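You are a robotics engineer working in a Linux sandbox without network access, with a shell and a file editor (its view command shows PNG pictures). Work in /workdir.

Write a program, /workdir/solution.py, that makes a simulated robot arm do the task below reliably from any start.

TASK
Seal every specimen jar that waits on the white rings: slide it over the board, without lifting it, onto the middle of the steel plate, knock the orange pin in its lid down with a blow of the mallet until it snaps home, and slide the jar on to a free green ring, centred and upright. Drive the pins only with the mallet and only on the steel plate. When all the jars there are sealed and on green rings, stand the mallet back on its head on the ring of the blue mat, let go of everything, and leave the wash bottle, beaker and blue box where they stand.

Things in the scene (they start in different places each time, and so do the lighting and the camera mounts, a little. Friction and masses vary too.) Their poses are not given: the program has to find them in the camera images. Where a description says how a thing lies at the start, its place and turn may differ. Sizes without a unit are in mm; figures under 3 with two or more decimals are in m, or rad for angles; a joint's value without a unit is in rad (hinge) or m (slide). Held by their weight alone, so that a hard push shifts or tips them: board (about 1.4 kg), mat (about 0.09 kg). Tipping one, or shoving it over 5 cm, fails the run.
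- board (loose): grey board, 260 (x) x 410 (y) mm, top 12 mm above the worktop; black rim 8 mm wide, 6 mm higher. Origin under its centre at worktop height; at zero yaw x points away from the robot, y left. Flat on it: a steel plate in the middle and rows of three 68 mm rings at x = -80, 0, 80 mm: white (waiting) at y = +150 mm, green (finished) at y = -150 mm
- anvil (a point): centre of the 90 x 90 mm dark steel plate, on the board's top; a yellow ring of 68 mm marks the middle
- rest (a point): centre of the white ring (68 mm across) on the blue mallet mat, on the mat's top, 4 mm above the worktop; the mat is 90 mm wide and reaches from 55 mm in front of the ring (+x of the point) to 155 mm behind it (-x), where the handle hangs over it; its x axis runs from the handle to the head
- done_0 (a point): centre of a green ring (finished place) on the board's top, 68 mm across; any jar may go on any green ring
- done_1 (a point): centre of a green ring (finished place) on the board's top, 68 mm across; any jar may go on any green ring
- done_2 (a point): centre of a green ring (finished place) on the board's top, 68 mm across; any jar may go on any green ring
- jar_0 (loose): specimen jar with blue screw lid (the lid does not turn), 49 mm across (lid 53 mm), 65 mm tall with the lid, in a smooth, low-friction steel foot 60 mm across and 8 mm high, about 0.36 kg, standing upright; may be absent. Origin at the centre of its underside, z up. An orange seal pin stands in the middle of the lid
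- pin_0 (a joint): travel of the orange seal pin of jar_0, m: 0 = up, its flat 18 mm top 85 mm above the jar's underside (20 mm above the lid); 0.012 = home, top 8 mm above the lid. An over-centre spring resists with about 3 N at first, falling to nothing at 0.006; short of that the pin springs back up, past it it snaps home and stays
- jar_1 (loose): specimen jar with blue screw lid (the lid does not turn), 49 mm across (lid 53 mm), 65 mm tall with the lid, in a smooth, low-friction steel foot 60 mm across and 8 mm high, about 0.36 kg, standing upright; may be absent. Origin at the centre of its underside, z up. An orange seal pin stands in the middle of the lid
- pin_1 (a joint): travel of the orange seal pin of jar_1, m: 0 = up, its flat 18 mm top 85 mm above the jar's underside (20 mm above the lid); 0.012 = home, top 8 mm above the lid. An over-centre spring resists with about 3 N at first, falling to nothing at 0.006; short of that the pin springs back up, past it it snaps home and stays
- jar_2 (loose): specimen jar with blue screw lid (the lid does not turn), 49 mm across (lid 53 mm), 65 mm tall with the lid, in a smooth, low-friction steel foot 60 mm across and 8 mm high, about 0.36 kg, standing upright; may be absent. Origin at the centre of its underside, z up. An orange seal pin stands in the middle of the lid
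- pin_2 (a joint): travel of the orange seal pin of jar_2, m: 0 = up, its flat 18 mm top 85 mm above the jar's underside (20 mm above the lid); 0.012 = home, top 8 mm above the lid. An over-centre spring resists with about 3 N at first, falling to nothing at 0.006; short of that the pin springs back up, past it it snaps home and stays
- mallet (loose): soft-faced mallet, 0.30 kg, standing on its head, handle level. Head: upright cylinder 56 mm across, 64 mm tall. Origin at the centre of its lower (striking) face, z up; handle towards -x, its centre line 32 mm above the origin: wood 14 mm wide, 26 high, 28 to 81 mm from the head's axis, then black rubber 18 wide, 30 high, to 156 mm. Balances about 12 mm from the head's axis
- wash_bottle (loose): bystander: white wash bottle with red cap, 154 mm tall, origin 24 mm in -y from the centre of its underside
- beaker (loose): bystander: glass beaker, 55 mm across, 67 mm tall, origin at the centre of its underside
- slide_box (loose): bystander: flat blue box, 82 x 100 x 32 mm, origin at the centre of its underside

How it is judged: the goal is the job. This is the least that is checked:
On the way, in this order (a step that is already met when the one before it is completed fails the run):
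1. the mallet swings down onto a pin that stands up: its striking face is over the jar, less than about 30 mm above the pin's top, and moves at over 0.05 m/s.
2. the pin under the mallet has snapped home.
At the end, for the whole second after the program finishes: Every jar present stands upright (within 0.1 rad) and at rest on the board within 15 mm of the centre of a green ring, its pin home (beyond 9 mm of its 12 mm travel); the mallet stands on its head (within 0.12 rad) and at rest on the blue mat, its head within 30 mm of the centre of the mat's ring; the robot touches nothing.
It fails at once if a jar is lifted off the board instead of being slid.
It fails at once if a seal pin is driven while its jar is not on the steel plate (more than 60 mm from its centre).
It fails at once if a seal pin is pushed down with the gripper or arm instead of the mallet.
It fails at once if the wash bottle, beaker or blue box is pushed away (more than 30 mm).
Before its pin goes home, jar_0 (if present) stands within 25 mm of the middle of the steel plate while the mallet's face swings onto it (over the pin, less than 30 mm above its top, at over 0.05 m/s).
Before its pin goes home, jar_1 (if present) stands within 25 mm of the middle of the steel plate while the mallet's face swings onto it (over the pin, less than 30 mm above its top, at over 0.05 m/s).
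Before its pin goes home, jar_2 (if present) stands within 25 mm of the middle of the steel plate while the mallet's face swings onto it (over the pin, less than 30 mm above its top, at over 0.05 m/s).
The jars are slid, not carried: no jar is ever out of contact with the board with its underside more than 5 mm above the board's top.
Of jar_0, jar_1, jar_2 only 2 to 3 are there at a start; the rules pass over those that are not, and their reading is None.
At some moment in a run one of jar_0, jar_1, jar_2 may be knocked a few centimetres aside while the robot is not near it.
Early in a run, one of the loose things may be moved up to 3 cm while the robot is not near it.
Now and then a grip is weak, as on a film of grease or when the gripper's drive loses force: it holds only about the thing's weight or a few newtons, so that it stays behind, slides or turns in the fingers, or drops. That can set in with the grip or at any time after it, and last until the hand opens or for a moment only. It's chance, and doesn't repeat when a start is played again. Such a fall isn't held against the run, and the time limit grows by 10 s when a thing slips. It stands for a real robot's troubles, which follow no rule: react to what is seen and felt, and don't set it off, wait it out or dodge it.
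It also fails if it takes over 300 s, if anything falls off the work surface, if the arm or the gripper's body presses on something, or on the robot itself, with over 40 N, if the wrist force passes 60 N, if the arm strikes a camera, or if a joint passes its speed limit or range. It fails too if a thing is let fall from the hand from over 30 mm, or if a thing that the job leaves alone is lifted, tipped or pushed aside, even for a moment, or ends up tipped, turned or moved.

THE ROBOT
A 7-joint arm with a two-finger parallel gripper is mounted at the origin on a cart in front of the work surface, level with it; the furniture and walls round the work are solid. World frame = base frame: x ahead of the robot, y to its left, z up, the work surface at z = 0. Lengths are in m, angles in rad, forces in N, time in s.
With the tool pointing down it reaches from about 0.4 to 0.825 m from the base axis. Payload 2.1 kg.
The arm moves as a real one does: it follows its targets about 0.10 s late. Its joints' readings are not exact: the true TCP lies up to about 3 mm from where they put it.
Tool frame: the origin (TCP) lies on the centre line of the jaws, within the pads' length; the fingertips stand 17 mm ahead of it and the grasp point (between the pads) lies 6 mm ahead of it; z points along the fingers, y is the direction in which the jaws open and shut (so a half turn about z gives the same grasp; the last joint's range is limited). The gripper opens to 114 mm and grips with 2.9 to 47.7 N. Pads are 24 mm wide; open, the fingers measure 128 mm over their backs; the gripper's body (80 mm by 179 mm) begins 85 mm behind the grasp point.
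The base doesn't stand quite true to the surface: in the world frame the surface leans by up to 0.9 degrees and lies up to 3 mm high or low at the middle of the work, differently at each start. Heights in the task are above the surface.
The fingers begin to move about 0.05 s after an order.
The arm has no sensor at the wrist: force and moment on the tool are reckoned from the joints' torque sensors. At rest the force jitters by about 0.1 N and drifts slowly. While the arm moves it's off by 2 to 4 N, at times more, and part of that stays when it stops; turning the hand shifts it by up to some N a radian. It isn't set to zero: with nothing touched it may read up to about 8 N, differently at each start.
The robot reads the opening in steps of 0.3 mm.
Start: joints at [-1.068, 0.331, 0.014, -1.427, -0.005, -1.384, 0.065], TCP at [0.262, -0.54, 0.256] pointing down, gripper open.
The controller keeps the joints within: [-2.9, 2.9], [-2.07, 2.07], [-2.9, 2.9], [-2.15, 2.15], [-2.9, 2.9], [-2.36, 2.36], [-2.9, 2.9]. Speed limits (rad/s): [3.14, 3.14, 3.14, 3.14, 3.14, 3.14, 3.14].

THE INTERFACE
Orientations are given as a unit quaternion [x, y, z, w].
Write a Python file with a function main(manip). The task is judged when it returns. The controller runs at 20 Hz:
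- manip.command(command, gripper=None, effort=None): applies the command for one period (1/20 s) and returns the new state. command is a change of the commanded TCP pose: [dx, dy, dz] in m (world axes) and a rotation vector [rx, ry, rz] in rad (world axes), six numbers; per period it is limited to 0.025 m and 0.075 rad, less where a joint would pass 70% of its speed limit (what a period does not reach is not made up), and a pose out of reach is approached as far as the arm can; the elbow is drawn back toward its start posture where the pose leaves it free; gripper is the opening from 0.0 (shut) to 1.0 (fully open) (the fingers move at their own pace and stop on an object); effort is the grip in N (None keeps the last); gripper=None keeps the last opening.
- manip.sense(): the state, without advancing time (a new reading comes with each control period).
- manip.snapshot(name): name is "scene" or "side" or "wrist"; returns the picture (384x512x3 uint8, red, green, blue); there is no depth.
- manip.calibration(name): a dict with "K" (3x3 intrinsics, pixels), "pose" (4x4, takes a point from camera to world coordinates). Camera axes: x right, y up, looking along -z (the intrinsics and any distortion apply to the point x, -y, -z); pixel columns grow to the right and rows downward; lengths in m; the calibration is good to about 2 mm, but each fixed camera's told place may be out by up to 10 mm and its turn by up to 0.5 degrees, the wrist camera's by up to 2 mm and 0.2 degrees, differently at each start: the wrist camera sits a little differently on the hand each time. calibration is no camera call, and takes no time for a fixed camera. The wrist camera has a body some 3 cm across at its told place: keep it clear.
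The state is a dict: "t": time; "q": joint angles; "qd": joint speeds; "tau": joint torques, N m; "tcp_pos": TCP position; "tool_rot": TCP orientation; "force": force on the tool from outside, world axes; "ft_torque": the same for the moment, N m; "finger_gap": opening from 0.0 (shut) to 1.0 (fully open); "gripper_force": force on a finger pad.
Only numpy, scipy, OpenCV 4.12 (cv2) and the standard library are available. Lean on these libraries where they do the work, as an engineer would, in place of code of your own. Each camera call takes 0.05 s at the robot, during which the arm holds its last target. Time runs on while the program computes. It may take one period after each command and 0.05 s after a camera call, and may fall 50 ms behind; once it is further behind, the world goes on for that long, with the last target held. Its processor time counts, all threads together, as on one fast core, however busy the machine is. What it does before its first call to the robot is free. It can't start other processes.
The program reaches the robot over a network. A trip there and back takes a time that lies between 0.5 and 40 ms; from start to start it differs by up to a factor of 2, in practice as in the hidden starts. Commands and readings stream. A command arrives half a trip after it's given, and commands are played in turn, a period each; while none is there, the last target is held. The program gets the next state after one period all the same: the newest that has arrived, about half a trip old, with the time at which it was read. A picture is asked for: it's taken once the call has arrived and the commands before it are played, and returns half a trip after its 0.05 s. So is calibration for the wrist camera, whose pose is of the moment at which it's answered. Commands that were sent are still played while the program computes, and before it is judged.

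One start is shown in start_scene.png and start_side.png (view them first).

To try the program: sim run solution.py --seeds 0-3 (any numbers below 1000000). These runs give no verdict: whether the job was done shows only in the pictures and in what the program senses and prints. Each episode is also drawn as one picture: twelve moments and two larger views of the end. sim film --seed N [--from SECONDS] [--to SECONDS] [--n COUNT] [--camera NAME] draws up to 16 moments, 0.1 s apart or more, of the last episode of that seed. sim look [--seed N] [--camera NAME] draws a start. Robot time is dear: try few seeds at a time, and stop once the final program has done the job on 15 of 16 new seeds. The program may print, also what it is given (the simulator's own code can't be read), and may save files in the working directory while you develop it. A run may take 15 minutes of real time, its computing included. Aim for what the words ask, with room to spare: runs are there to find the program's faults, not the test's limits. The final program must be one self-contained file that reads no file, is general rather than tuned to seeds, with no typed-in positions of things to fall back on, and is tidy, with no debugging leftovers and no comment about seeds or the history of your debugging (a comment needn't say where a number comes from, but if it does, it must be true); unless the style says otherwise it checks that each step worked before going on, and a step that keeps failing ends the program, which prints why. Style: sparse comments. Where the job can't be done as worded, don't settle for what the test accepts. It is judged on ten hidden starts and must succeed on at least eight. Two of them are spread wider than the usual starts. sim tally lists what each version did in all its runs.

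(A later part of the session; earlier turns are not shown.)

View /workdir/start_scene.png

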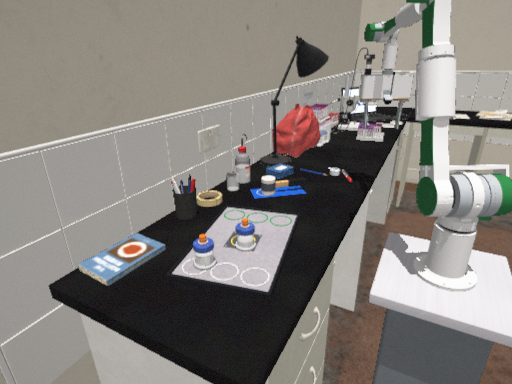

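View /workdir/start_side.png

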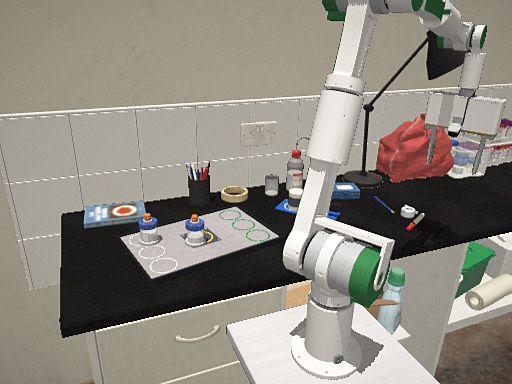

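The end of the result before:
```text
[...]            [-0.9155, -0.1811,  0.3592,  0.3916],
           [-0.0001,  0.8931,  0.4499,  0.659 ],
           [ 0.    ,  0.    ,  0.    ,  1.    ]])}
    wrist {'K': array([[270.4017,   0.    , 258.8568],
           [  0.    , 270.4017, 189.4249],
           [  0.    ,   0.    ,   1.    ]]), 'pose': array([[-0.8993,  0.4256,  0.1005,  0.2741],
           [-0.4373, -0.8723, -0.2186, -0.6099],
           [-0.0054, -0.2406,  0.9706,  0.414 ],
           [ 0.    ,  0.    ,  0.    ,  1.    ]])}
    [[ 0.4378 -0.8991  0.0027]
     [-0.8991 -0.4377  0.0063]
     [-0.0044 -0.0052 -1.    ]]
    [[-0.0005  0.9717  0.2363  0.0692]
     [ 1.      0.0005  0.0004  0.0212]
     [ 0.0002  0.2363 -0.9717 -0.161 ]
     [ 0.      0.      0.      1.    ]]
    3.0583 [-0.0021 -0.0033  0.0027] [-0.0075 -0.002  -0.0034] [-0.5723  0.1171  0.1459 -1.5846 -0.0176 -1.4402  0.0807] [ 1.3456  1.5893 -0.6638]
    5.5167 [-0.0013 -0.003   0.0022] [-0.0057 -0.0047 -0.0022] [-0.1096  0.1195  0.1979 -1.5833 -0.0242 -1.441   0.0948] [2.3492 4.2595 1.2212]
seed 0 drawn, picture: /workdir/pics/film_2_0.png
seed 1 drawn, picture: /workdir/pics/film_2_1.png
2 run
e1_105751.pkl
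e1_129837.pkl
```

```bash
cd /workdir; python3 -c "
import cv2,numpy as np,pickle,glob
rows=[]
for f in sorted(glob.glob('d/e1*')):
    o=pickle.load(open(f,'rb')); rows.append(np.hstack([o[3][1],o[4][1]]))
cv2.imwrite('m.png',cv2.resize(np.vstack(rows)[...,::-1],None,fx=1.7,fy=1.7,interpolation=cv2.INTER_CUBIC))
"
```

View /workdir/m.png

View /workdir/pics/film_2_0.png

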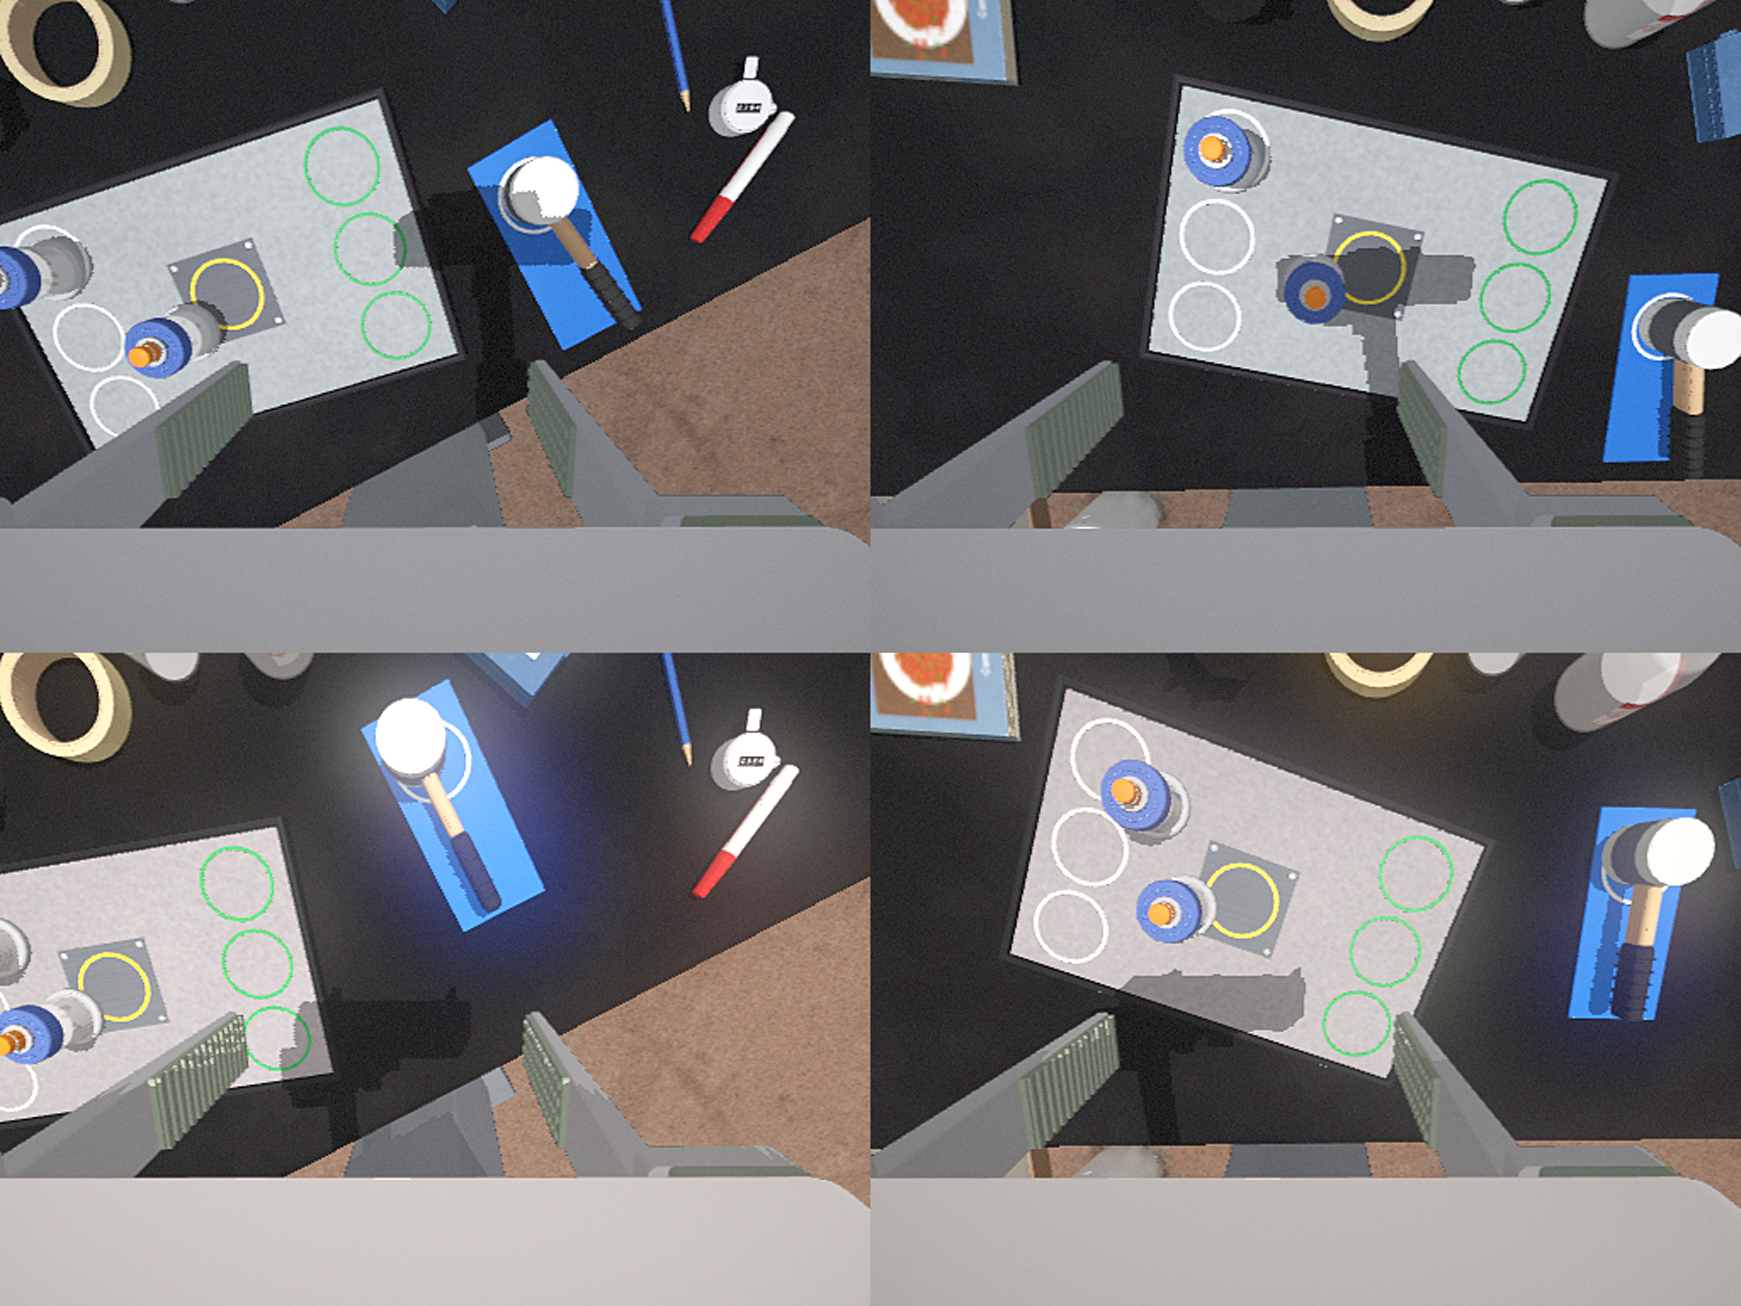

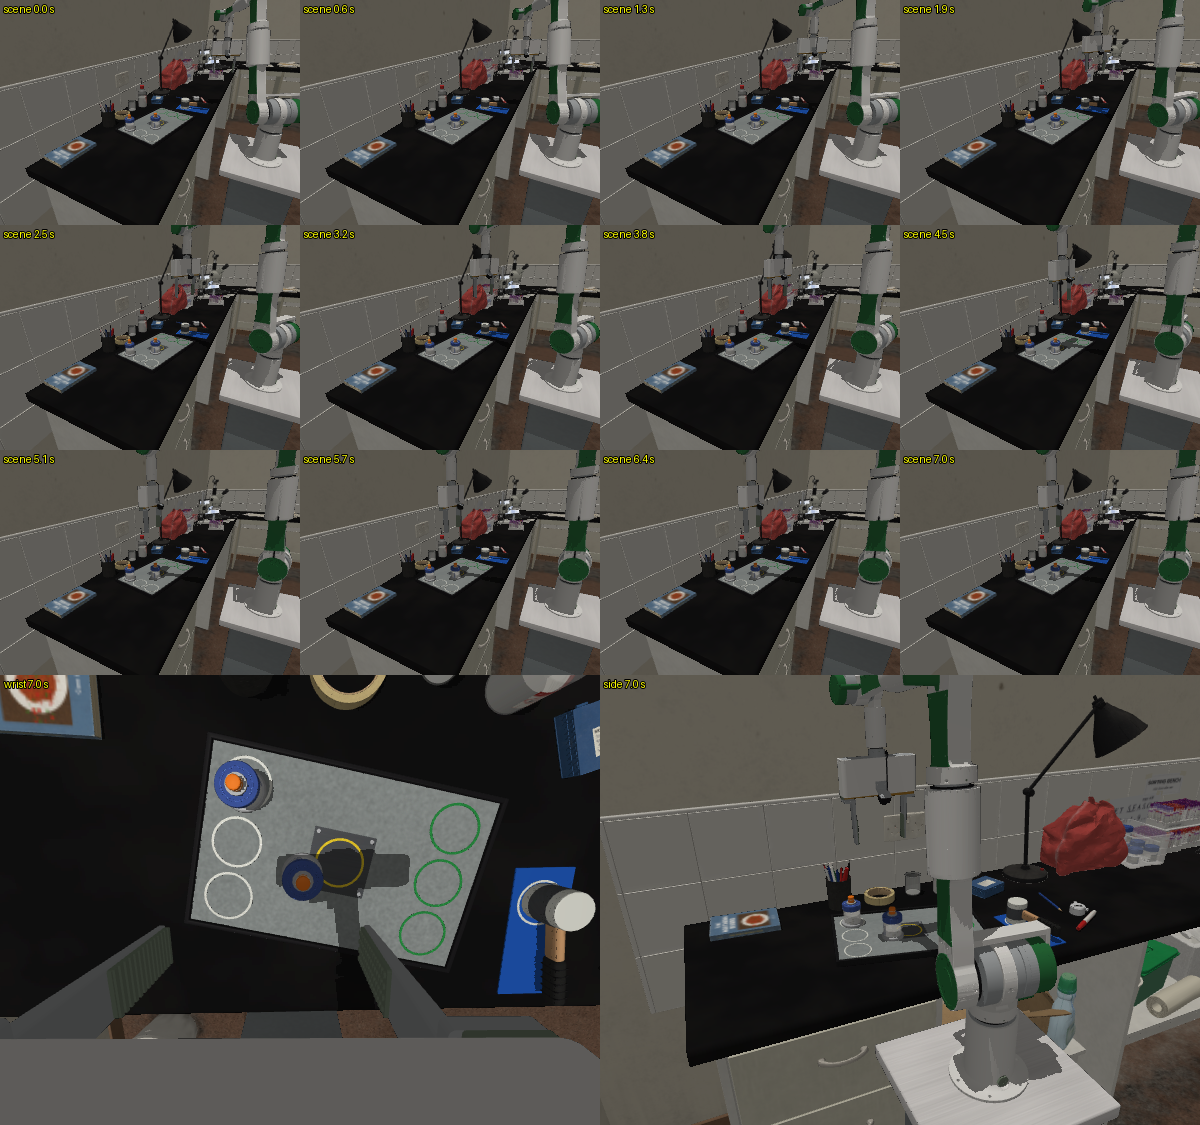

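```bash
cd /workdir; cat > e2.py <<'E'
import numpy as np, cv2, pickle, time, os
from scipy.spatial.transform import Rotation as R
def main(m):
    np.set_printoptions(precision=4,suppress=True)
    s=m.sense()
    out=[]
    def snap(cs):
        for c in cs: out.append((c,m.snapshot(c),m.calibration(c),m.sense()))
    snap(('scene','side'))
    s=m.sense()
    p=np.array(s['tcp_pos']); r=R.from_quat(s['tool_rot'])
    def go(P,Rg,T):
        nonlocal p,r
        n=int(T*20); rv=(Rg*r.inv()).as_rotvec(); d=np.array(P)-p; u0=0
        for i in range(1,n+1):
            u=i/n; u=u*u*(3-2*u); s=m.command(np.r_[d,rv]*(u-u0)); u0=u
        for i in range(6): s=m.command(np.zeros(6))
        p=np.array(P); r=Rg
        print(s['t'],np.array(s['tcp_pos'])-p,(R.from_quat(s['tool_rot'])*r.inv()).as_rotvec(),np.array(s['q']))
    go([0.54,-0.05,0.40],R.from_rotvec([np.pi,0,0]),2.2); snap(('wrist',))
    pickle.dump(out,open('d/e2_%d.pkl'%int(time.time()*1000%1e9),'wb'))
E
sim run e2.py --seeds 2-13 | grep -v drawn; python3 -c "
import cv2,numpy as np,pickle,glob
im=[pickle.load(open(f,'rb'))[2][1][:320] for f in sorted(glob.glob('d/e2*'))]
print(len(im))
cv2.imwrite('m.png',np.vstack([np.hstack(im[i:i+3]) for i in range(0,12,3)])[...,::-1])
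"
```

View /workdir/m.png

```text
seed 2: ran (3.96 s)
  peaks (forces smoothed over 0.04 s; joint_speed as a share of its limit): {'wrist_N': 0.74, 'joint_speed': 0.16}
  printed:
    2.6 [-0.0044 -0.0029  0.0028] [-0.0067 -0.0042 -0.0048] [-0.3056  0.1388  0.3331 -1.3404 -0.0523 -1.6658  0.0242]
seed 3: ran (3.96 s)
  peaks (forces smoothed over 0.04 s; joint_speed as a share of its limit): {'wrist_N': 0.69, 'joint_speed': 0.16}
  printed:
    2.6 [-0.0049 -0.0025  0.0003] [-0.0071  0.0032 -0.0049] [-0.3033  0.1425  0.3326 -1.3417 -0.0536 -1.6684  0.026 ]
seed 4: ran (3.96 s)
  peaks (forces smoothed over 0.04 s; joint_speed as a share of its limit): {'wrist_N': 0.71, 'joint_speed': 0.16}
  printed:
    2.6083 [-0.0022 -0.006   0.0021] [-0.0068 -0.0033 -0.0078] [-0.3076  0.1452  0.3311 -1.3345 -0.0541 -1.6664  0.0227]
seed 5: ran (3.96 s)
  peaks (forces smoothed over 0.04 s; joint_speed as a share of its limit): {'wrist_N': 0.8, 'joint_speed': 0.16}
  printed:
    2.6 [-0.0036 -0.0041  0.0046] [-0.0064 -0.0083 -0.0045] [-0.3081  0.1384  0.3333 -1.3368 -0.052  -1.6656  0.0214]
seed 6: ran (3.96 s)
  peaks (forces smoothed over 0.04 s; joint_speed as a share of its limit): {'wrist_N': 0.69, 'joint_speed': 0.16}
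  printed:
    2.6083 [-0.0028 -0.0036  0.0028] [-0.0068 -0.004  -0.0067] [-0.3043  0.143   0.3315 -1.3357 -0.0536 -1.6667  0.0255]
seed 7: ran (3.96 s)
  peaks (forces smoothed over 0.04 s; joint_speed as a share of its limit): {'wrist_N': 0.65, 'joint_speed': 0.16}
  printed:
    2.6083 [-0.0036 -0.0042  0.0021] [-0.0066 -0.0041 -0.004 ] [-0.3075  0.1409  0.3332 -1.3395 -0.0528 -1.6648  0.0214]
seed 8: ran (3.96 s)
  peaks (forces smoothed over 0.04 s; joint_speed as a share of its limit): {'wrist_N': 0.63, 'joint_speed': 0.16}
  printed:
    2.6 [-0.0023 -0.0056  0.0046] [-0.0069 -0.0078 -0.0074] [-0.3076  0.1422  0.3311 -1.3325 -0.0534 -1.6668  0.0222]
seed 9: ran (3.96 s)
  peaks (forces smoothed over 0.04 s; joint_speed as a share of its limit): {'wrist_N': 0.96, 'joint_speed': 0.16}
  printed:
    2.6 [-0.0036 -0.0049  0.0028] [-0.0069 -0.003  -0.0093] [-0.3069  0.1421  0.3316 -1.3366 -0.0533 -1.6676  0.0255]
seed 10: ran (3.96 s)
  peaks (forces smoothed over 0.04 s; joint_speed as a share of its limit): {'wrist_N': 0.59, 'joint_speed': 0.17}
  printed:
    2.6083 [-0.001  -0.0041  0.0044] [-0.0022 -0.0079 -0.0059] [-0.3073  0.1449  0.3318 -1.3294 -0.0497 -1.6672  0.022 ]
seed 11: ran (3.96 s)
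  peaks (forces smoothed over 0.04 s; joint_speed as a share of its limit): {'wrist_N': 0.7, 'joint_speed': 0.16}
  printed:
    2.6 [-0.0031 -0.0064  0.0022] [-0.007  -0.0038 -0.0079] [-0.3083  0.143   0.3303 -1.337  -0.0536 -1.6656  0.0216]
seed 12: ran (3.96 s)
  peaks (forces smoothed over 0.04 s; joint_speed as a share of its limit): {'wrist_N': 0.83, 'joint_speed': 0.16}
  printed:
    2.6 [-0.0045 -0.0059  0.0046] [-0.0069 -0.0046 -0.0095] [-0.3091  0.1396  0.331  -1.3353 -0.0525 -1.6696  0.0231]
seed 13: ran (3.96 s)
  peaks (forces smoothed over 0.04 s; joint_speed as a share of its limit): {'wrist_N': 0.62, 'joint_speed': 0.17}
  printed:
    2.6 [-0.0025 -0.0041  0.0021] [-0.007  -0.0007 -0.0058] [-0.3041  0.1457  0.3314 -1.3339 -0.0545 -1.669   0.0244]
12 run
12
```

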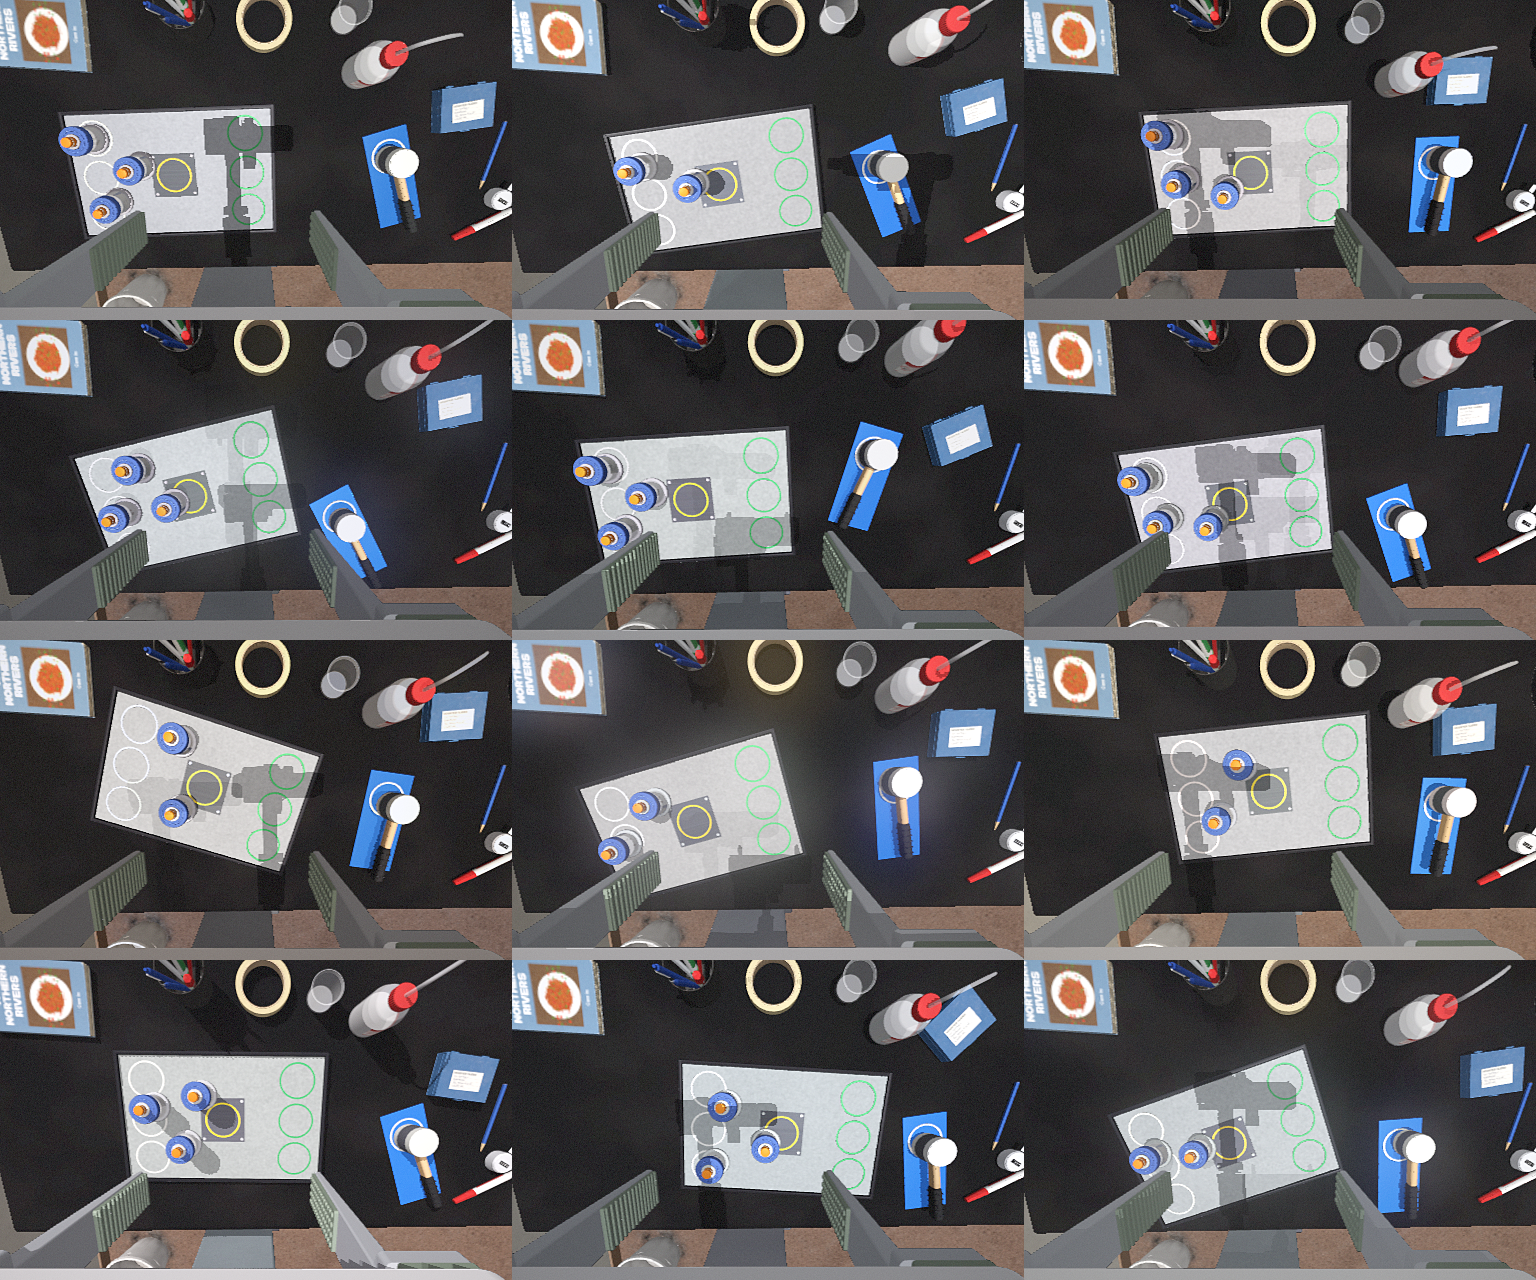

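```bash
cd /workdir; cat > e3.py <<'E'
import numpy as np, cv2, pickle, time, os
from scipy.spatial.transform import Rotation as R
def main(m):
    np.set_printoptions(precision=4,suppress=True)
    out=[]
    def snap(cs):
        for c in cs: out.append((c,m.snapshot(c),m.calibration(c),m.sense()))
    for i in range(10):
        s=m.command(np.zeros(6)); print(s['t'],s['tcp_pos'])
    p=np.array(s['tcp_pos']); r=R.from_quat(s['tool_rot'])
    def go(P,Rg,T,g=None):
        nonlocal p,r
        n=int(T*20); rv=(Rg*r.inv()).as_rotvec(); d=np.array(P)-p; u0=0
        for i in range(1,n+1):
            u=i/n; u=u*u*(3-2*u); s=m.command(np.r_[d,rv]*(u-u0),g); u0=u
        p=np.array(P); r=Rg
        for i in range(8): s=m.command(np.zeros(6)); print(' ',(np.array(s['tcp_pos'])-p)*1000,s['finger_gap'])
        print(s['t'],(R.from_quat(s['tool_rot'])*r.inv()).as_rotvec(),np.array(s['q']))
    D=R.from_rotvec([np.pi,0,0])
    go([0.46,-0.25,0.14],D,2.2); snap(('wrist',))
    go([0.50,0.10,0.13],D,2.2); snap(('wrist',))
    go([0.56,0.03,0.13],D,1.,0.0); snap(('wrist',))
    for dz in [0.04]+[-.01]*4+[0]*8:
        if dz==0.04: go(p+[0,0,dz],D,1.); continue
        s=m.command([0,0,dz,0,0,0]); print(s['t'],s['tcp_pos'],s['force'])
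    pickle.dump(out,open('d/e3.pkl','wb'))
E
sim run e3.py --seeds 3 | grep -v drawn; python3 -c "
import cv2,numpy as np,pickle,glob
im=[o[1][:320] for o in pickle.load(open('d/e3.pkl','rb'))]
cv2.imwrite('m.png',cv2.resize(np.vstack([np.hstack(im[:2]),np.hstack([im[2],im[2]*0])])[...,::-1],None,fx=1.8,fy=1.8,interpolation=cv2.INTER_CUBIC))
"
```

View /workdir/m.png

```text
seed 3: ran (10.56 s)
  peaks (forces smoothed over 0.04 s; joint_speed as a share of its limit): {'wrist_N': 1.45, 'joint_speed': 0.17}
  printed:
    0.05 [ 0.2667 -0.5388  0.2552]
    0.1 [ 0.2663 -0.539   0.2552]
    0.15 [ 0.2664 -0.539   0.2552]
    0.2 [ 0.2666 -0.5389  0.2552]
    0.25 [ 0.2663 -0.539   0.2552]
    0.3 [ 0.2665 -0.5389  0.2552]
    0.35 [ 0.2665 -0.5389  0.2552]
    0.4 [ 0.2663 -0.539   0.2552]
    0.45 [ 0.2666 -0.5389  0.2552]
    0.5 [ 0.2664 -0.539   0.2552]
      [-4.1636 -0.4753  0.5448] 1.0000176149374669
      [-4.375  -0.3141  0.1353] 1.0000176149374669
      [-4.8742 -0.3606 -0.2068] 1.0000176149374669
      [-5.3602 -0.4236 -0.5077] 1.0000176149374669
      [-5.8076 -0.3976 -0.7978] 1.0000176149374669
      [-6.1928 -0.2999 -1.0707] 1.0000176149374669
      [-6.2237 -0.3189 -1.0969] 1.0000176149374669
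      [-5.9624 -0.4373 -0.8727] 1.0000176149374669
    3.1 [-0.0048  0.0058 -0.0017] [-0.573   0.2297  0.169  -1.8323 -0.0509 -1.0867 -0.3827]
      [-4.9081 -0.5246  0.3698] 1.0000176149374669
      [-4.6958 -0.527   0.3285] 1.0000176149374669
      [-4.6003 -0.7977  0.2913] 1.0000176149374669
      [-4.5295 -1.0546  0.2717] 1.0000176149374669
      [-4.4692 -1.2233  0.2673] 1.0000176149374669
      [-4.4256 -1.3134  0.2714] 1.0000176149374669
      [-4.4009 -1.3327  0.2744] 1.0000176149374669
      [-4.3925 -1.2899  0.2775] 1.0000176149374669
    5.75 [-0.006   0.0029 -0.0032] [ 0.1152  0.2129  0.1821 -1.876  -0.0494 -1.0612  0.3208]
      [-4.9153 -1.0457  0.2022] 0.00503787211555399
      [-4.4941 -1.7737  0.2271] 0.00503787211555399
      [-4.415  -2.2271  0.2678] 0.00503787211555399
      [-4.3984 -2.1255  0.2993] 0.00503787211555399
      [-4.3969 -1.8819  0.3291] 0.00503787211555399
      [-4.4003 -1.6559  0.3509] 0.00503787211555399
      [-4.4075 -1.461   0.3603] 0.00503787211555399
      [-4.4176 -1.2919  0.3589] 0.00503787211555399
    7.2083 [-0.0055  0.0029 -0.0025] [ 0.0646  0.3236  0.07   -1.7298 -0.0308 -1.0928  0.1477]
      [-4.3237 -0.8682  0.0215] 0.00503787211555399
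      [-4.3648 -0.8678  0.2666] 0.00503787211555399
      [-4.4609 -0.8668  0.3656] 0.00503787211555399
      [-4.4646 -0.8704  0.4605] 0.00503787211555399
      [-4.4662 -0.8735  0.5657] 0.00503787211555399
      [-4.4521 -0.8746  0.6677] 0.00503787211555399
      [-4.4304 -0.8728  0.7724] 0.00503787211555399
      [-4.4143 -0.8706  0.8744] 0.00503787211555399
    8.6583 [-0.0056  0.0019 -0.0019] [ 0.0965  0.2924  0.0313 -1.6743 -0.0155 -1.1777  0.1344]
    8.7083 [0.5556 0.0291 0.1709] [-0.9387  0.4603 -2.0608]
    8.7583 [0.5563 0.0291 0.1692] [-0.9173  0.8127  1.1168]
    8.8083 [0.5581 0.0297 0.1618] [-0.6641  0.0332  2.228 ]
    8.8583 [0.5589 0.0302 0.1522] [-0.8957  0.2581  0.7087]
    8.9083 [0.5584 0.0305 0.1424] [-1.5741  0.5201  0.981 ]
    8.9583 [0.5571 0.0305 0.1359] [ 0.0154  0.595  -0.1315]
    9.0083 [0.5569 0.0302 0.1336] [0.7704 0.2963 0.9542]
    9.0583 [0.5574 0.03   0.133 ] [-0.2872  1.3448  0.9395]
    9.1083 [0.5572 0.0298 0.1326] [-0.4053  1.3095  0.8256]
    9.1583 [0.557  0.0297 0.1323] [-1.0037  0.6997  1.0018]
    9.2083 [0.5568 0.0295 0.1319] [-1.3588  0.7302  1.2239]
    9.2583 [0.5565 0.0294 0.1316] [-1.377   0.5819  1.7371]
1 run
```

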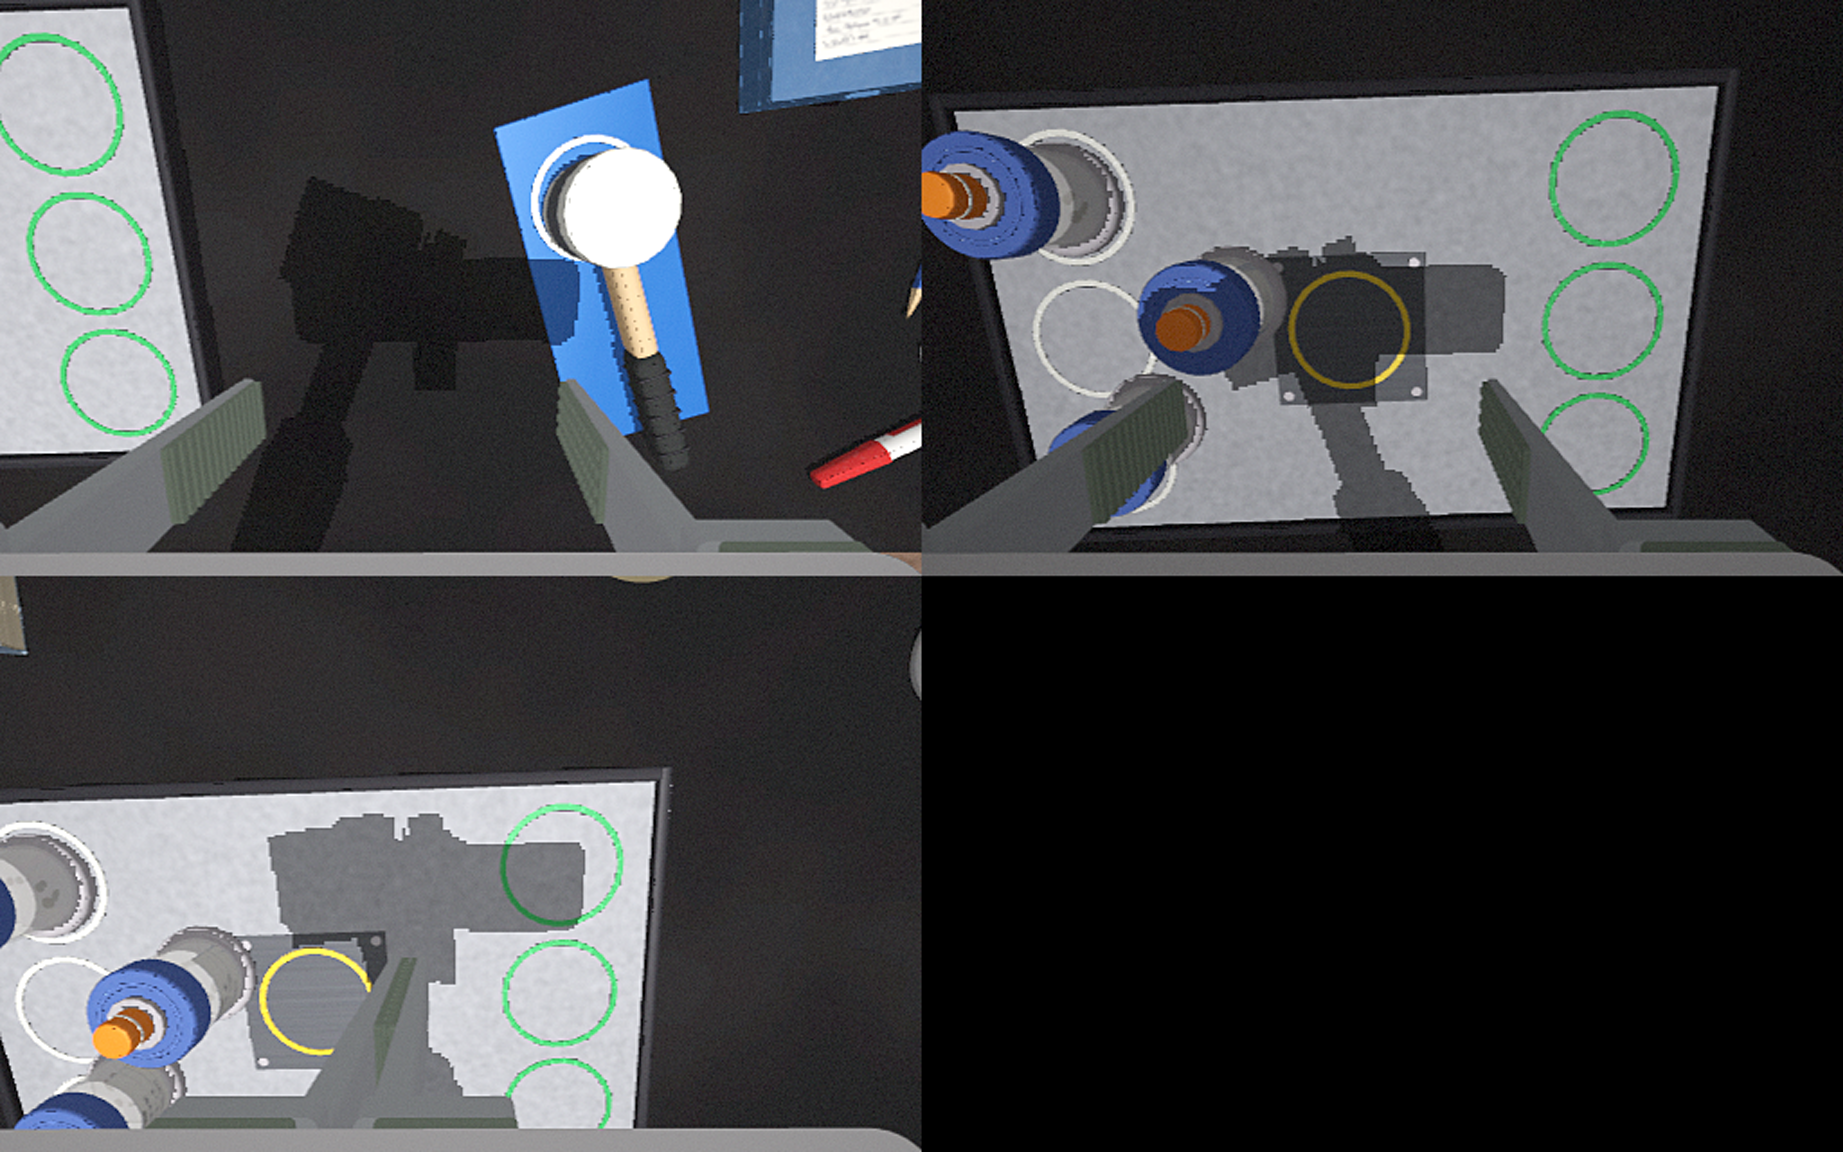

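```bash
cd /workdir; cat > vis.py <<'E'
import cv2
import numpy as np
from scipy.optimize import least_squares, linear_sum_assignment
from scipy.spatial.transform import Rotation

BOARD_TOP = 0.012
RING_R = 0.033
GREEN = np.array([[0.08, -0.15], [0.0, -0.15], [-0.08, -0.15]])
LID_R, LID_BOTTOM, LID_TOP = 0.0265, 0.051, 0.065
FOOT_R = 0.030
PIN_R, PIN_UP, PIN_HOME = 0.009, 0.085, 0.073
MAT_TOP = 0.004
HEAD_R, HEAD_H = 0.028, 0.064
TIP = 0.017
FULL_OPEN = 0.114


def rot(a):
    return np.array([[np.cos(a), -np.sin(a)], [np.sin(a), np.cos(a)]])


def wrap(a, period=2 * np.pi):
    return (a + period / 2) % period - period / 2


def norm(v):
    return np.linalg.norm(v, axis=-1)


def segment_distance(p, a, b):
    d = b - a
    t = np.clip(((p - a) * d).sum(-1) / ((d * d).sum(-1) + 1e-12), 0, 1)
    return norm(p - a - t[..., None] * d)


class Frame:
    """A level frame: origin (x, y), height z and yaw."""

    def __init__(self, xy, z, yaw):
        self.xy, self.z, self.yaw = np.array(xy, float), z, yaw

    def world(self, p):
        return self.xy + np.asarray(p) @ rot(self.yaw).T

    def local(self, p):
        return (np.asarray(p) - self.xy) @ rot(self.yaw)


class View:
    """A wrist picture with its geometry and colour maps; the hand is masked out."""

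    def __init__(self, image, calibration, state):
        self.K = np.array(calibration["K"])
        pose = np.array(calibration["pose"])
        self.R, self.eye = pose[:3, :3] * [1, -1, -1], pose[:3, 3]
        self.rgb = image.astype(np.float32)
        self.tcp = np.array(state["tcp_pos"])
        tool = Rotation.from_quat(state["tool_rot"])
        half = state["finger_gap"] * FULL_OPEN / 2
        boxes = [((-0.04, 0.04), (-0.09, 0.09), (-0.077, -0.08))]
        for side in (-1, 1):
            boxes.append(((-0.015, 0.015), (side * (half - 0.002), side * (half + 0.011)), (TIP + 0.002, -0.08)))
        hand = np.zeros(image.shape[:2], np.uint8)
        for box in boxes:
            corners = np.array(np.meshgrid(*box)).reshape(3, -1).T
            px = self.project(self.tcp + tool.apply(corners))
            cv2.fillConvexPoly(hand, cv2.convexHull(px.astype(np.int32)), 1)
        self.free = 1 - cv2.dilate(hand, np.ones((5, 5), np.uint8))
        self.free[[0, -1]] = self.free[:, [0, -1]] = 0

    def colour(self, name):
        r, g, b = cv2.split(cv2.GaussianBlur(self.rgb, (0, 0), 0.7))
        excess = {
            "green": lambda: g - np.maximum(r, b),
            "yellow": lambda: np.minimum(r, g) - b - np.abs(r - g),
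            "blue": lambda: b - r,
            "orange": lambda: np.minimum(r - b, 2.5 * (r - g)),
            "wood": lambda: np.minimum(r - b, 2.5 * np.minimum(r - g, g - b)),
        }[name]()
        return excess / (np.maximum(np.maximum(r, g), b) + 25) * self.free

    def project(self, points):
        p = (points - self.eye) @ self.R @ self.K.T
        return p[..., :2] / p[..., 2:]

    def hit(self, px, z):
        """World (x, y) at which the pixels' rays cross the height z."""
        d = np.c_[px, np.ones(len(px))] @ np.linalg.inv(self.K).T @ self.R.T
        return self.eye[:2] + d[:, :2] * ((z - self.eye[2]) / d[:, 2:])

    def sample(self, channel, xy, z):
        px = self.project(np.concatenate([xy, np.full(xy.shape[:-1] + (1,), z)], -1))
        return cv2.remap(channel, px.astype(np.float32), None, cv2.INTER_LINEAR)

    def outline(self, mask):
        """Pixels on the convex hull of a mask's outline, away from the hand and the picture's edge."""
        pts = np.vstack(cv2.findContours(mask, cv2.RETR_EXTERNAL, cv2.CHAIN_APPROX_NONE)[0])[:, 0]
        return pts[cv2.erode(self.free, np.ones((5, 5), np.uint8))[pts[:, 1], pts[:, 0]] > 0]


def grid(centre, half, step):
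    axis = np.arange(-half, half + step / 2, step)
    return np.stack(np.meshgrid(axis, axis, indexing="ij"), -1) + centre


def pixels(mask):
    return np.argwhere(mask)[:, ::-1].astype(float)


def find_board(view, near, reach, z):
    """Match the green rings and the yellow one, then refine place, yaw and height."""
    step = 0.002
    xy = grid(near, reach + 0.22, step)
    green, yellow = view.colour("green"), view.colour("yellow")
    radius = norm(grid(0, 0.044, step))
    ring = np.exp(-((radius - RING_R) / 0.003) ** 2)
    flank = np.exp(-((np.abs(radius - RING_R) - 0.008) / 0.002) ** 2)
    kernel = (ring / ring.sum() - flank / flank.sum()).astype(np.float32)
    g, y = (cv2.filter2D(view.sample(np.clip(c, 0, 0.2), xy, z), -1, kernel) for c in (green, yellow))
    n, m = len(xy), int(0.2 / step)
    best = (-1,)
    for yaw in np.arange(-1.0, 1.0, 0.02):
        total = y[m:n - m, m:n - m].copy()
        for i, j in np.round(GREEN @ rot(yaw).T / step).astype(int):
            total += g[m + i:n - m + i, m + j:n - m + j]
        i, j = np.unravel_index(total.argmax(), total.shape)
        if total[i, j] > best[0]:
            best = (total[i, j], xy[m + i, m + j], yaw)
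    score, centre, yaw = best
    if score < 0.08:
        return None
    px, owner, weight = [], [], []
    for c, channel in zip(np.vstack([GREEN, [0, 0]]), (green, green, green, yellow)):
        p = pixels(channel > 0.07)
        p = p[np.abs(norm(Frame(centre, z, yaw).local(view.hit(p, z)) - c) - RING_R) < 0.007]
        px.append(p)
        owner.append(np.tile(c, (len(p), 1)))
        weight.append(np.minimum(channel[p[:, 1].astype(int), p[:, 0].astype(int)] / 0.25, 1))
    px, owner, weight = map(np.concatenate, (px, owner, weight))

    def misfit(v):
        return weight * (norm(Frame(v[:2], v[2], v[3]).local(view.hit(px, v[2])) - owner) - RING_R)

    v = least_squares(misfit, [*centre, z, yaw], loss="soft_l1", f_scale=0.002).x
    f=Frame(v[:2], v[2], v[3]); f.score=score; f.r=np.average(misfit(v)/weight,weights=weight**2)
    return f
E
cat > t1.py <<'E'
from vis import *
import pickle,glob,time
ims=[]
for f in sorted(glob.glob('d/e*.pkl')):
  for c,im,cal,s in pickle.load(open(f,'rb')):
    if c!='wrist' or s['t']<1: continue
    t=time.time(); v=View(im,cal,s); b=find_board(v,v.eye[:2],0.3,0.012); t=time.time()-t
    print(f,v.eye.round(2), b and (b.xy.round(4),round(b.z,4),round(b.yaw,3),round(b.score,2),round(b.r*1000,2)),round(t,2))
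    if 'e3' in f or len(ims)<1:
        o=im.copy(); o[v.free==0]//=2
        ims.append(np.hstack([o]+[np.dstack([np.clip(v.colour(c)*400,0,255).astype(np.uint8) for c in cs]) for cs in (('orange','green','blue'),('wood','yellow','yellow'))]))
cv2.imwrite('m.png',np.vstack(ims)[...,::-1])
E
python3 t1.py
```

View /workdir/m.png

```text
d/e1_105751.pkl [ 0.5  -0.3   0.47] (array([ 0.5293, -0.0808]), np.float64(0.0187), np.float64(-0.21), np.float32(0.47), np.float64(0.84)) 0.08
d/e1_105751.pkl [ 0.59 -0.02  0.47] (array([ 0.5308, -0.0797]), np.float64(0.016), np.float64(-0.208), np.float32(0.42), np.float64(0.95)) 0.06
d/e1_129837.pkl [ 0.5  -0.31  0.46] (array([0.6275, 0.0121]), np.float64(0.0216), np.float64(-0.352), np.float32(0.26), np.float64(0.4)) 0.06
d/e1_129837.pkl [ 0.59 -0.02  0.46] (array([0.5534, 0.0437]), np.float64(0.0161), np.float64(-0.346), np.float32(0.42), np.float64(0.95)) 0.06
d/e2_221870206.pkl [ 0.6  -0.07  0.56] (array([0.5018, 0.0977]), np.float64(0.0139), np.float64(0.028), np.float32(0.48), np.float64(0.9)) 0.06
d/e2_221870567.pkl [ 0.6  -0.07  0.56] (array([0.4848, 0.0301]), np.float64(0.0145), np.float64(0.135), np.float32(0.45), np.float64(0.93)) 0.07
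d/e2_221872227.pkl [ 0.6  -0.08  0.57] (array([ 0.511, -0.01 ]), np.float64(0.0131), np.float64(0.046), np.float32(0.45), np.float64(0.95)) 0.06
d/e2_221872436.pkl [ 0.61 -0.08  0.56] (array([0.5049, 0.0623]), np.float64(0.0183), np.float64(0.221), np.float32(0.46), np.float64(0.94)) 0.06
d/e2_221878394.pkl [ 0.61 -0.08  0.56] (array([0.4977, 0.0866]), np.float64(0.0215), np.float64(0.054), np.float32(0.45), np.float64(0.91)) 0.07
d/e2_221879034.pkl [ 0.6  -0.08  0.56] (array([0.4871, 0.0326]), np.float64(0.0166), np.float64(0.121), np.float32(0.43), np.float64(0.95)) 0.06
d/e2_221881617.pkl [ 0.61 -0.08  0.57] (array([0.5638, 0.0297]), np.float64(0.0164), np.float64(-0.313), np.float32(0.51), np.float64(0.91)) 0.06
d/e2_221881827.pkl [ 0.6  -0.08  0.56] (array([0.491, 0.081]), np.float64(0.0166), np.float64(0.261), np.float32(0.51), np.float64(0.83)) 0.07
d/e2_221885860.pkl [ 0.61 -0.08  0.57] (array([ 0.5566, -0.0473]), np.float64(0.0165), np.float64(0.094), np.float32(0.52), np.float64(0.86)) 0.06
d/e2_221887520.pkl [ 0.61 -0.08  0.56] (array([ 0.5366, -0.0067]), np.float64(0.0126), np.float64(-0.022), np.float32(0.51), np.float64(0.87)) 0.06
d/e2_221889129.pkl [ 0.6  -0.08  0.57] (array([ 0.5078, -0.1005]), np.float64(0.0185), np.float64(-0.072), np.float32(0.4), np.float64(0.93)) 0.06
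d/e2_221889821.pkl [ 0.61 -0.08  0.56] (array([0.4889, 0.0335]), np.float64(0.0182), np.float64(0.32), np.float32(0.46), np.float64(0.89)) 0.06
d/e3.pkl [ 0.52 -0.27  0.3 ] (array([0.6133, 0.0462]), np.float64(0.0192), np.float64(-0.799), np.float32(0.15), np.float64(0.1)) 0.06
d/e3.pkl [0.57 0.08 0.29] (array([0.503 , 0.1006]), np.float64(0.0122), np.float64(0.028), np.float32(0.37), np.float64(0.75)) 0.06
d/e3.pkl [0.63 0.01 0.29] (array([0.5043, 0.1007]), np.float64(0.0144), np.float64(0.022), np.float32(0.18), np.float64(0.62)) 0.06
```

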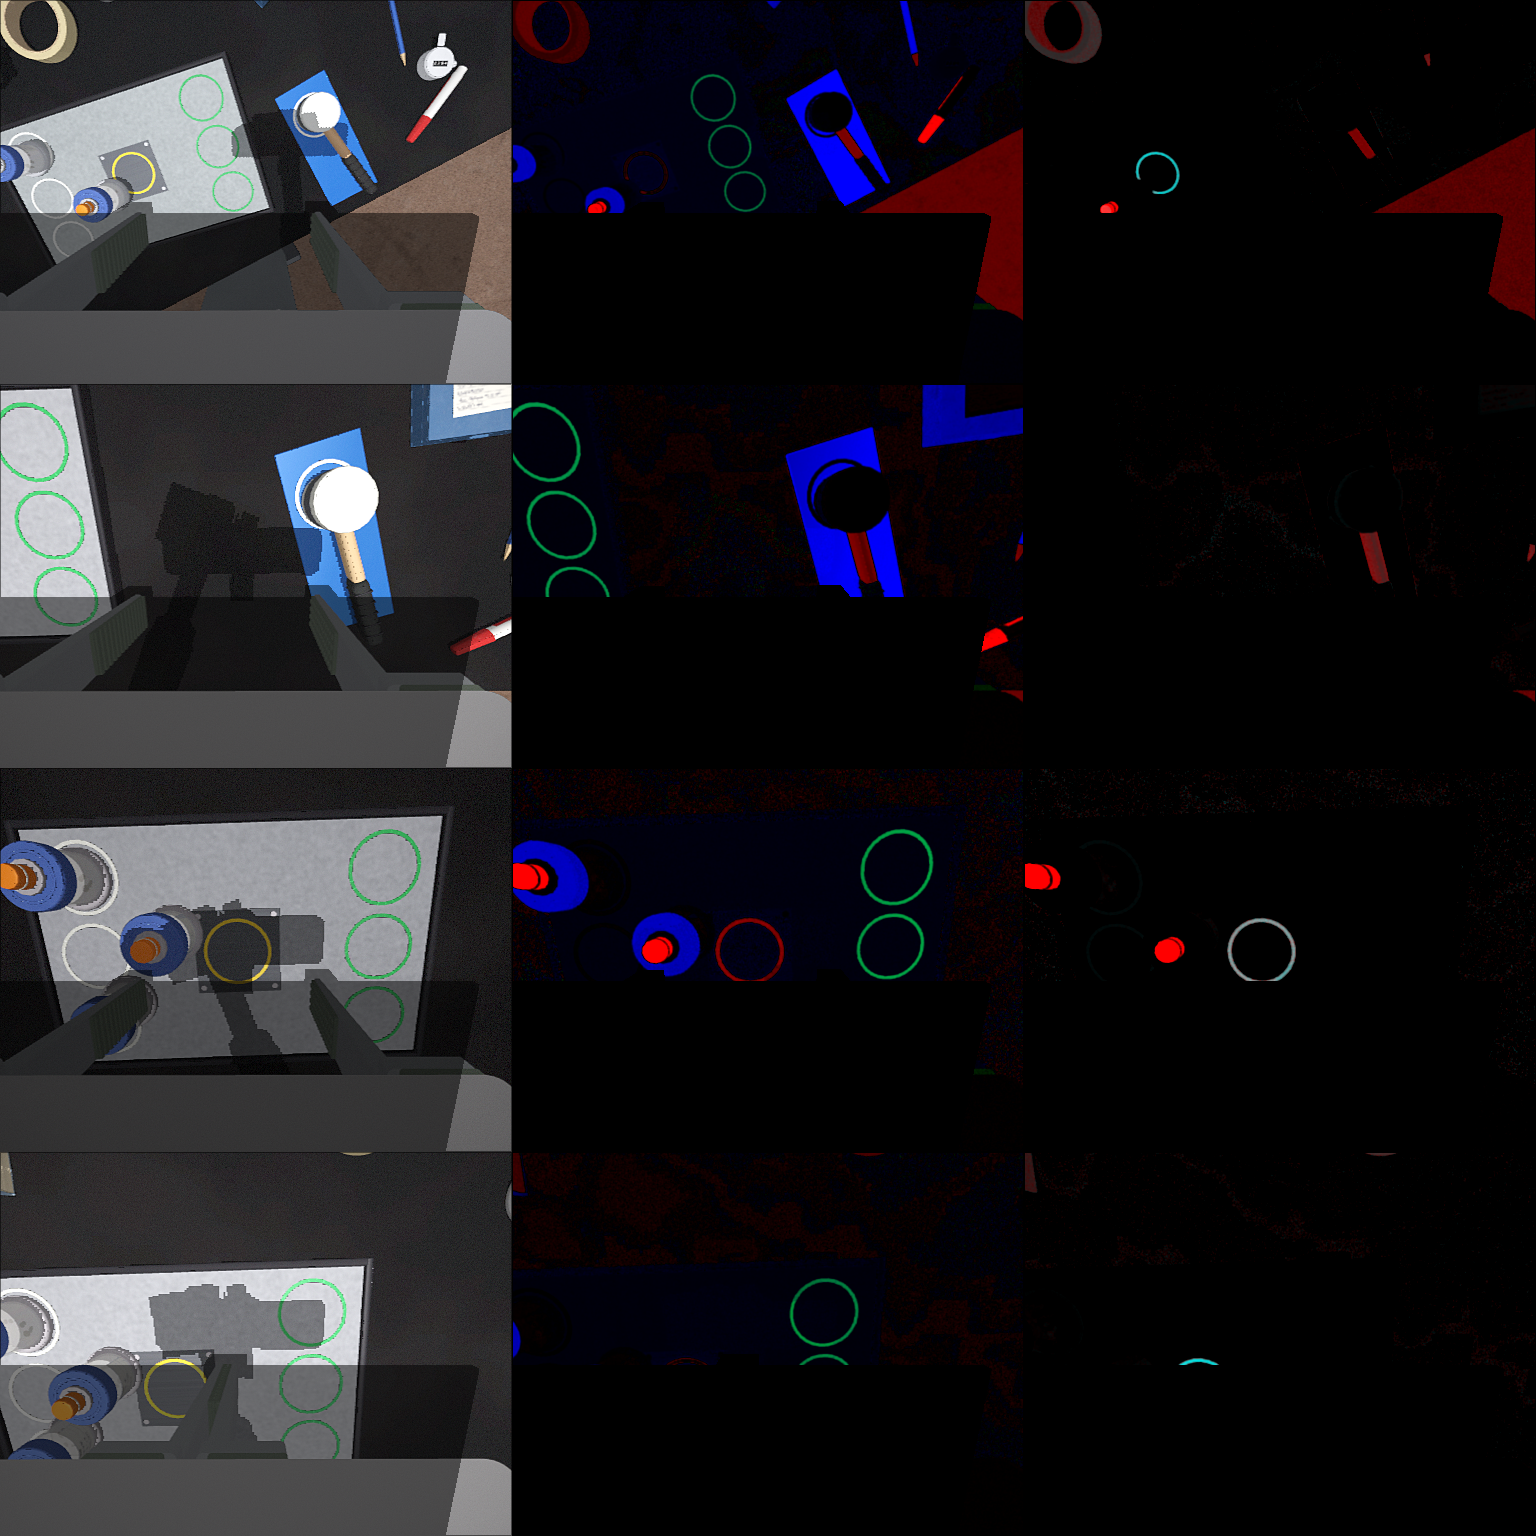

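```bash
cd /workdir; cat > t2.py <<'E'
import pickle,glob,numpy as np
from scipy.spatial.transform import Rotation as R
from scipy.optimize import least_squares
S=[s for f in glob.glob('d/e*.pkl') for c,im,cal,s in pickle.load(open(f,'rb'))]
def fk(q,v,sg):
    d1,d3,d5,d7,a1,a2,a3=v
    T=R.identity(); p=np.zeros(3)
    for i,(ax,off) in enumerate(zip('zyzyzyz',[(0,0,d1),(0,0,0),(a1,0,d3),(0,0,0),(a2,0,d5),(0,0,0),(a3,0,d7)])):
        T=T*R.from_euler(ax,q[i]*sg[i]); p=p+T.apply(off)
    return p,T
import itertools
for s4,s6 in itertools.product((1,-1),(1,-1)):
    sg=[1,1,1,s4,1,s6,1]
    r=least_squares(lambda v:np.concatenate([fk(s['q'],np.r_[v,0,0,0],sg)[0]-s['tcp_pos'] for s in S]),[.3,.4,.4,.3])
    print(sg,r.x.round(4),np.abs(r.fun).max(),fk(S[0]['q'],np.r_[r.x,0,0,0],sg)[1].as_matrix()[:,2].round(2))
    if np.abs(r.fun).max()<.01:
        d1,d3,d5,d7=r.x
        L=np.sqrt(d3**2+d5**2+2*d3*d5*np.cos(2.15))
        for z in (.03,.05,.07,.1,.14,.2,.3): print(z,np.sqrt(L*L-(z+d7-d1)**2), np.sqrt((d3+d5)**2-(z+d7-d1)**2))
E
python3 t2.py
```

```text
[1, 1, 1, 1, 1, 1, 1] [-0.4034  0.8705 -0.3777  0.0156] 0.3383612920232205 [-0.3   0.54 -0.79]
[1, 1, 1, 1, 1, -1, 1] [-0.449   0.7783 -0.3646  0.1232] 0.3166794803169138 [ 0.14 -0.25  0.96]
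[1, 1, 1, -1, 1, 1, 1] [-0.1244  0.5229  0.4555 -0.0347] 0.04423191545108032 [ 0.18 -0.32  0.93]
[1, 1, 1, -1, 1, -1, 1] [0.0014 0.472  0.4594 0.1083] 0.04180181465157889 [ 0.    0.01 -1.  ]
```

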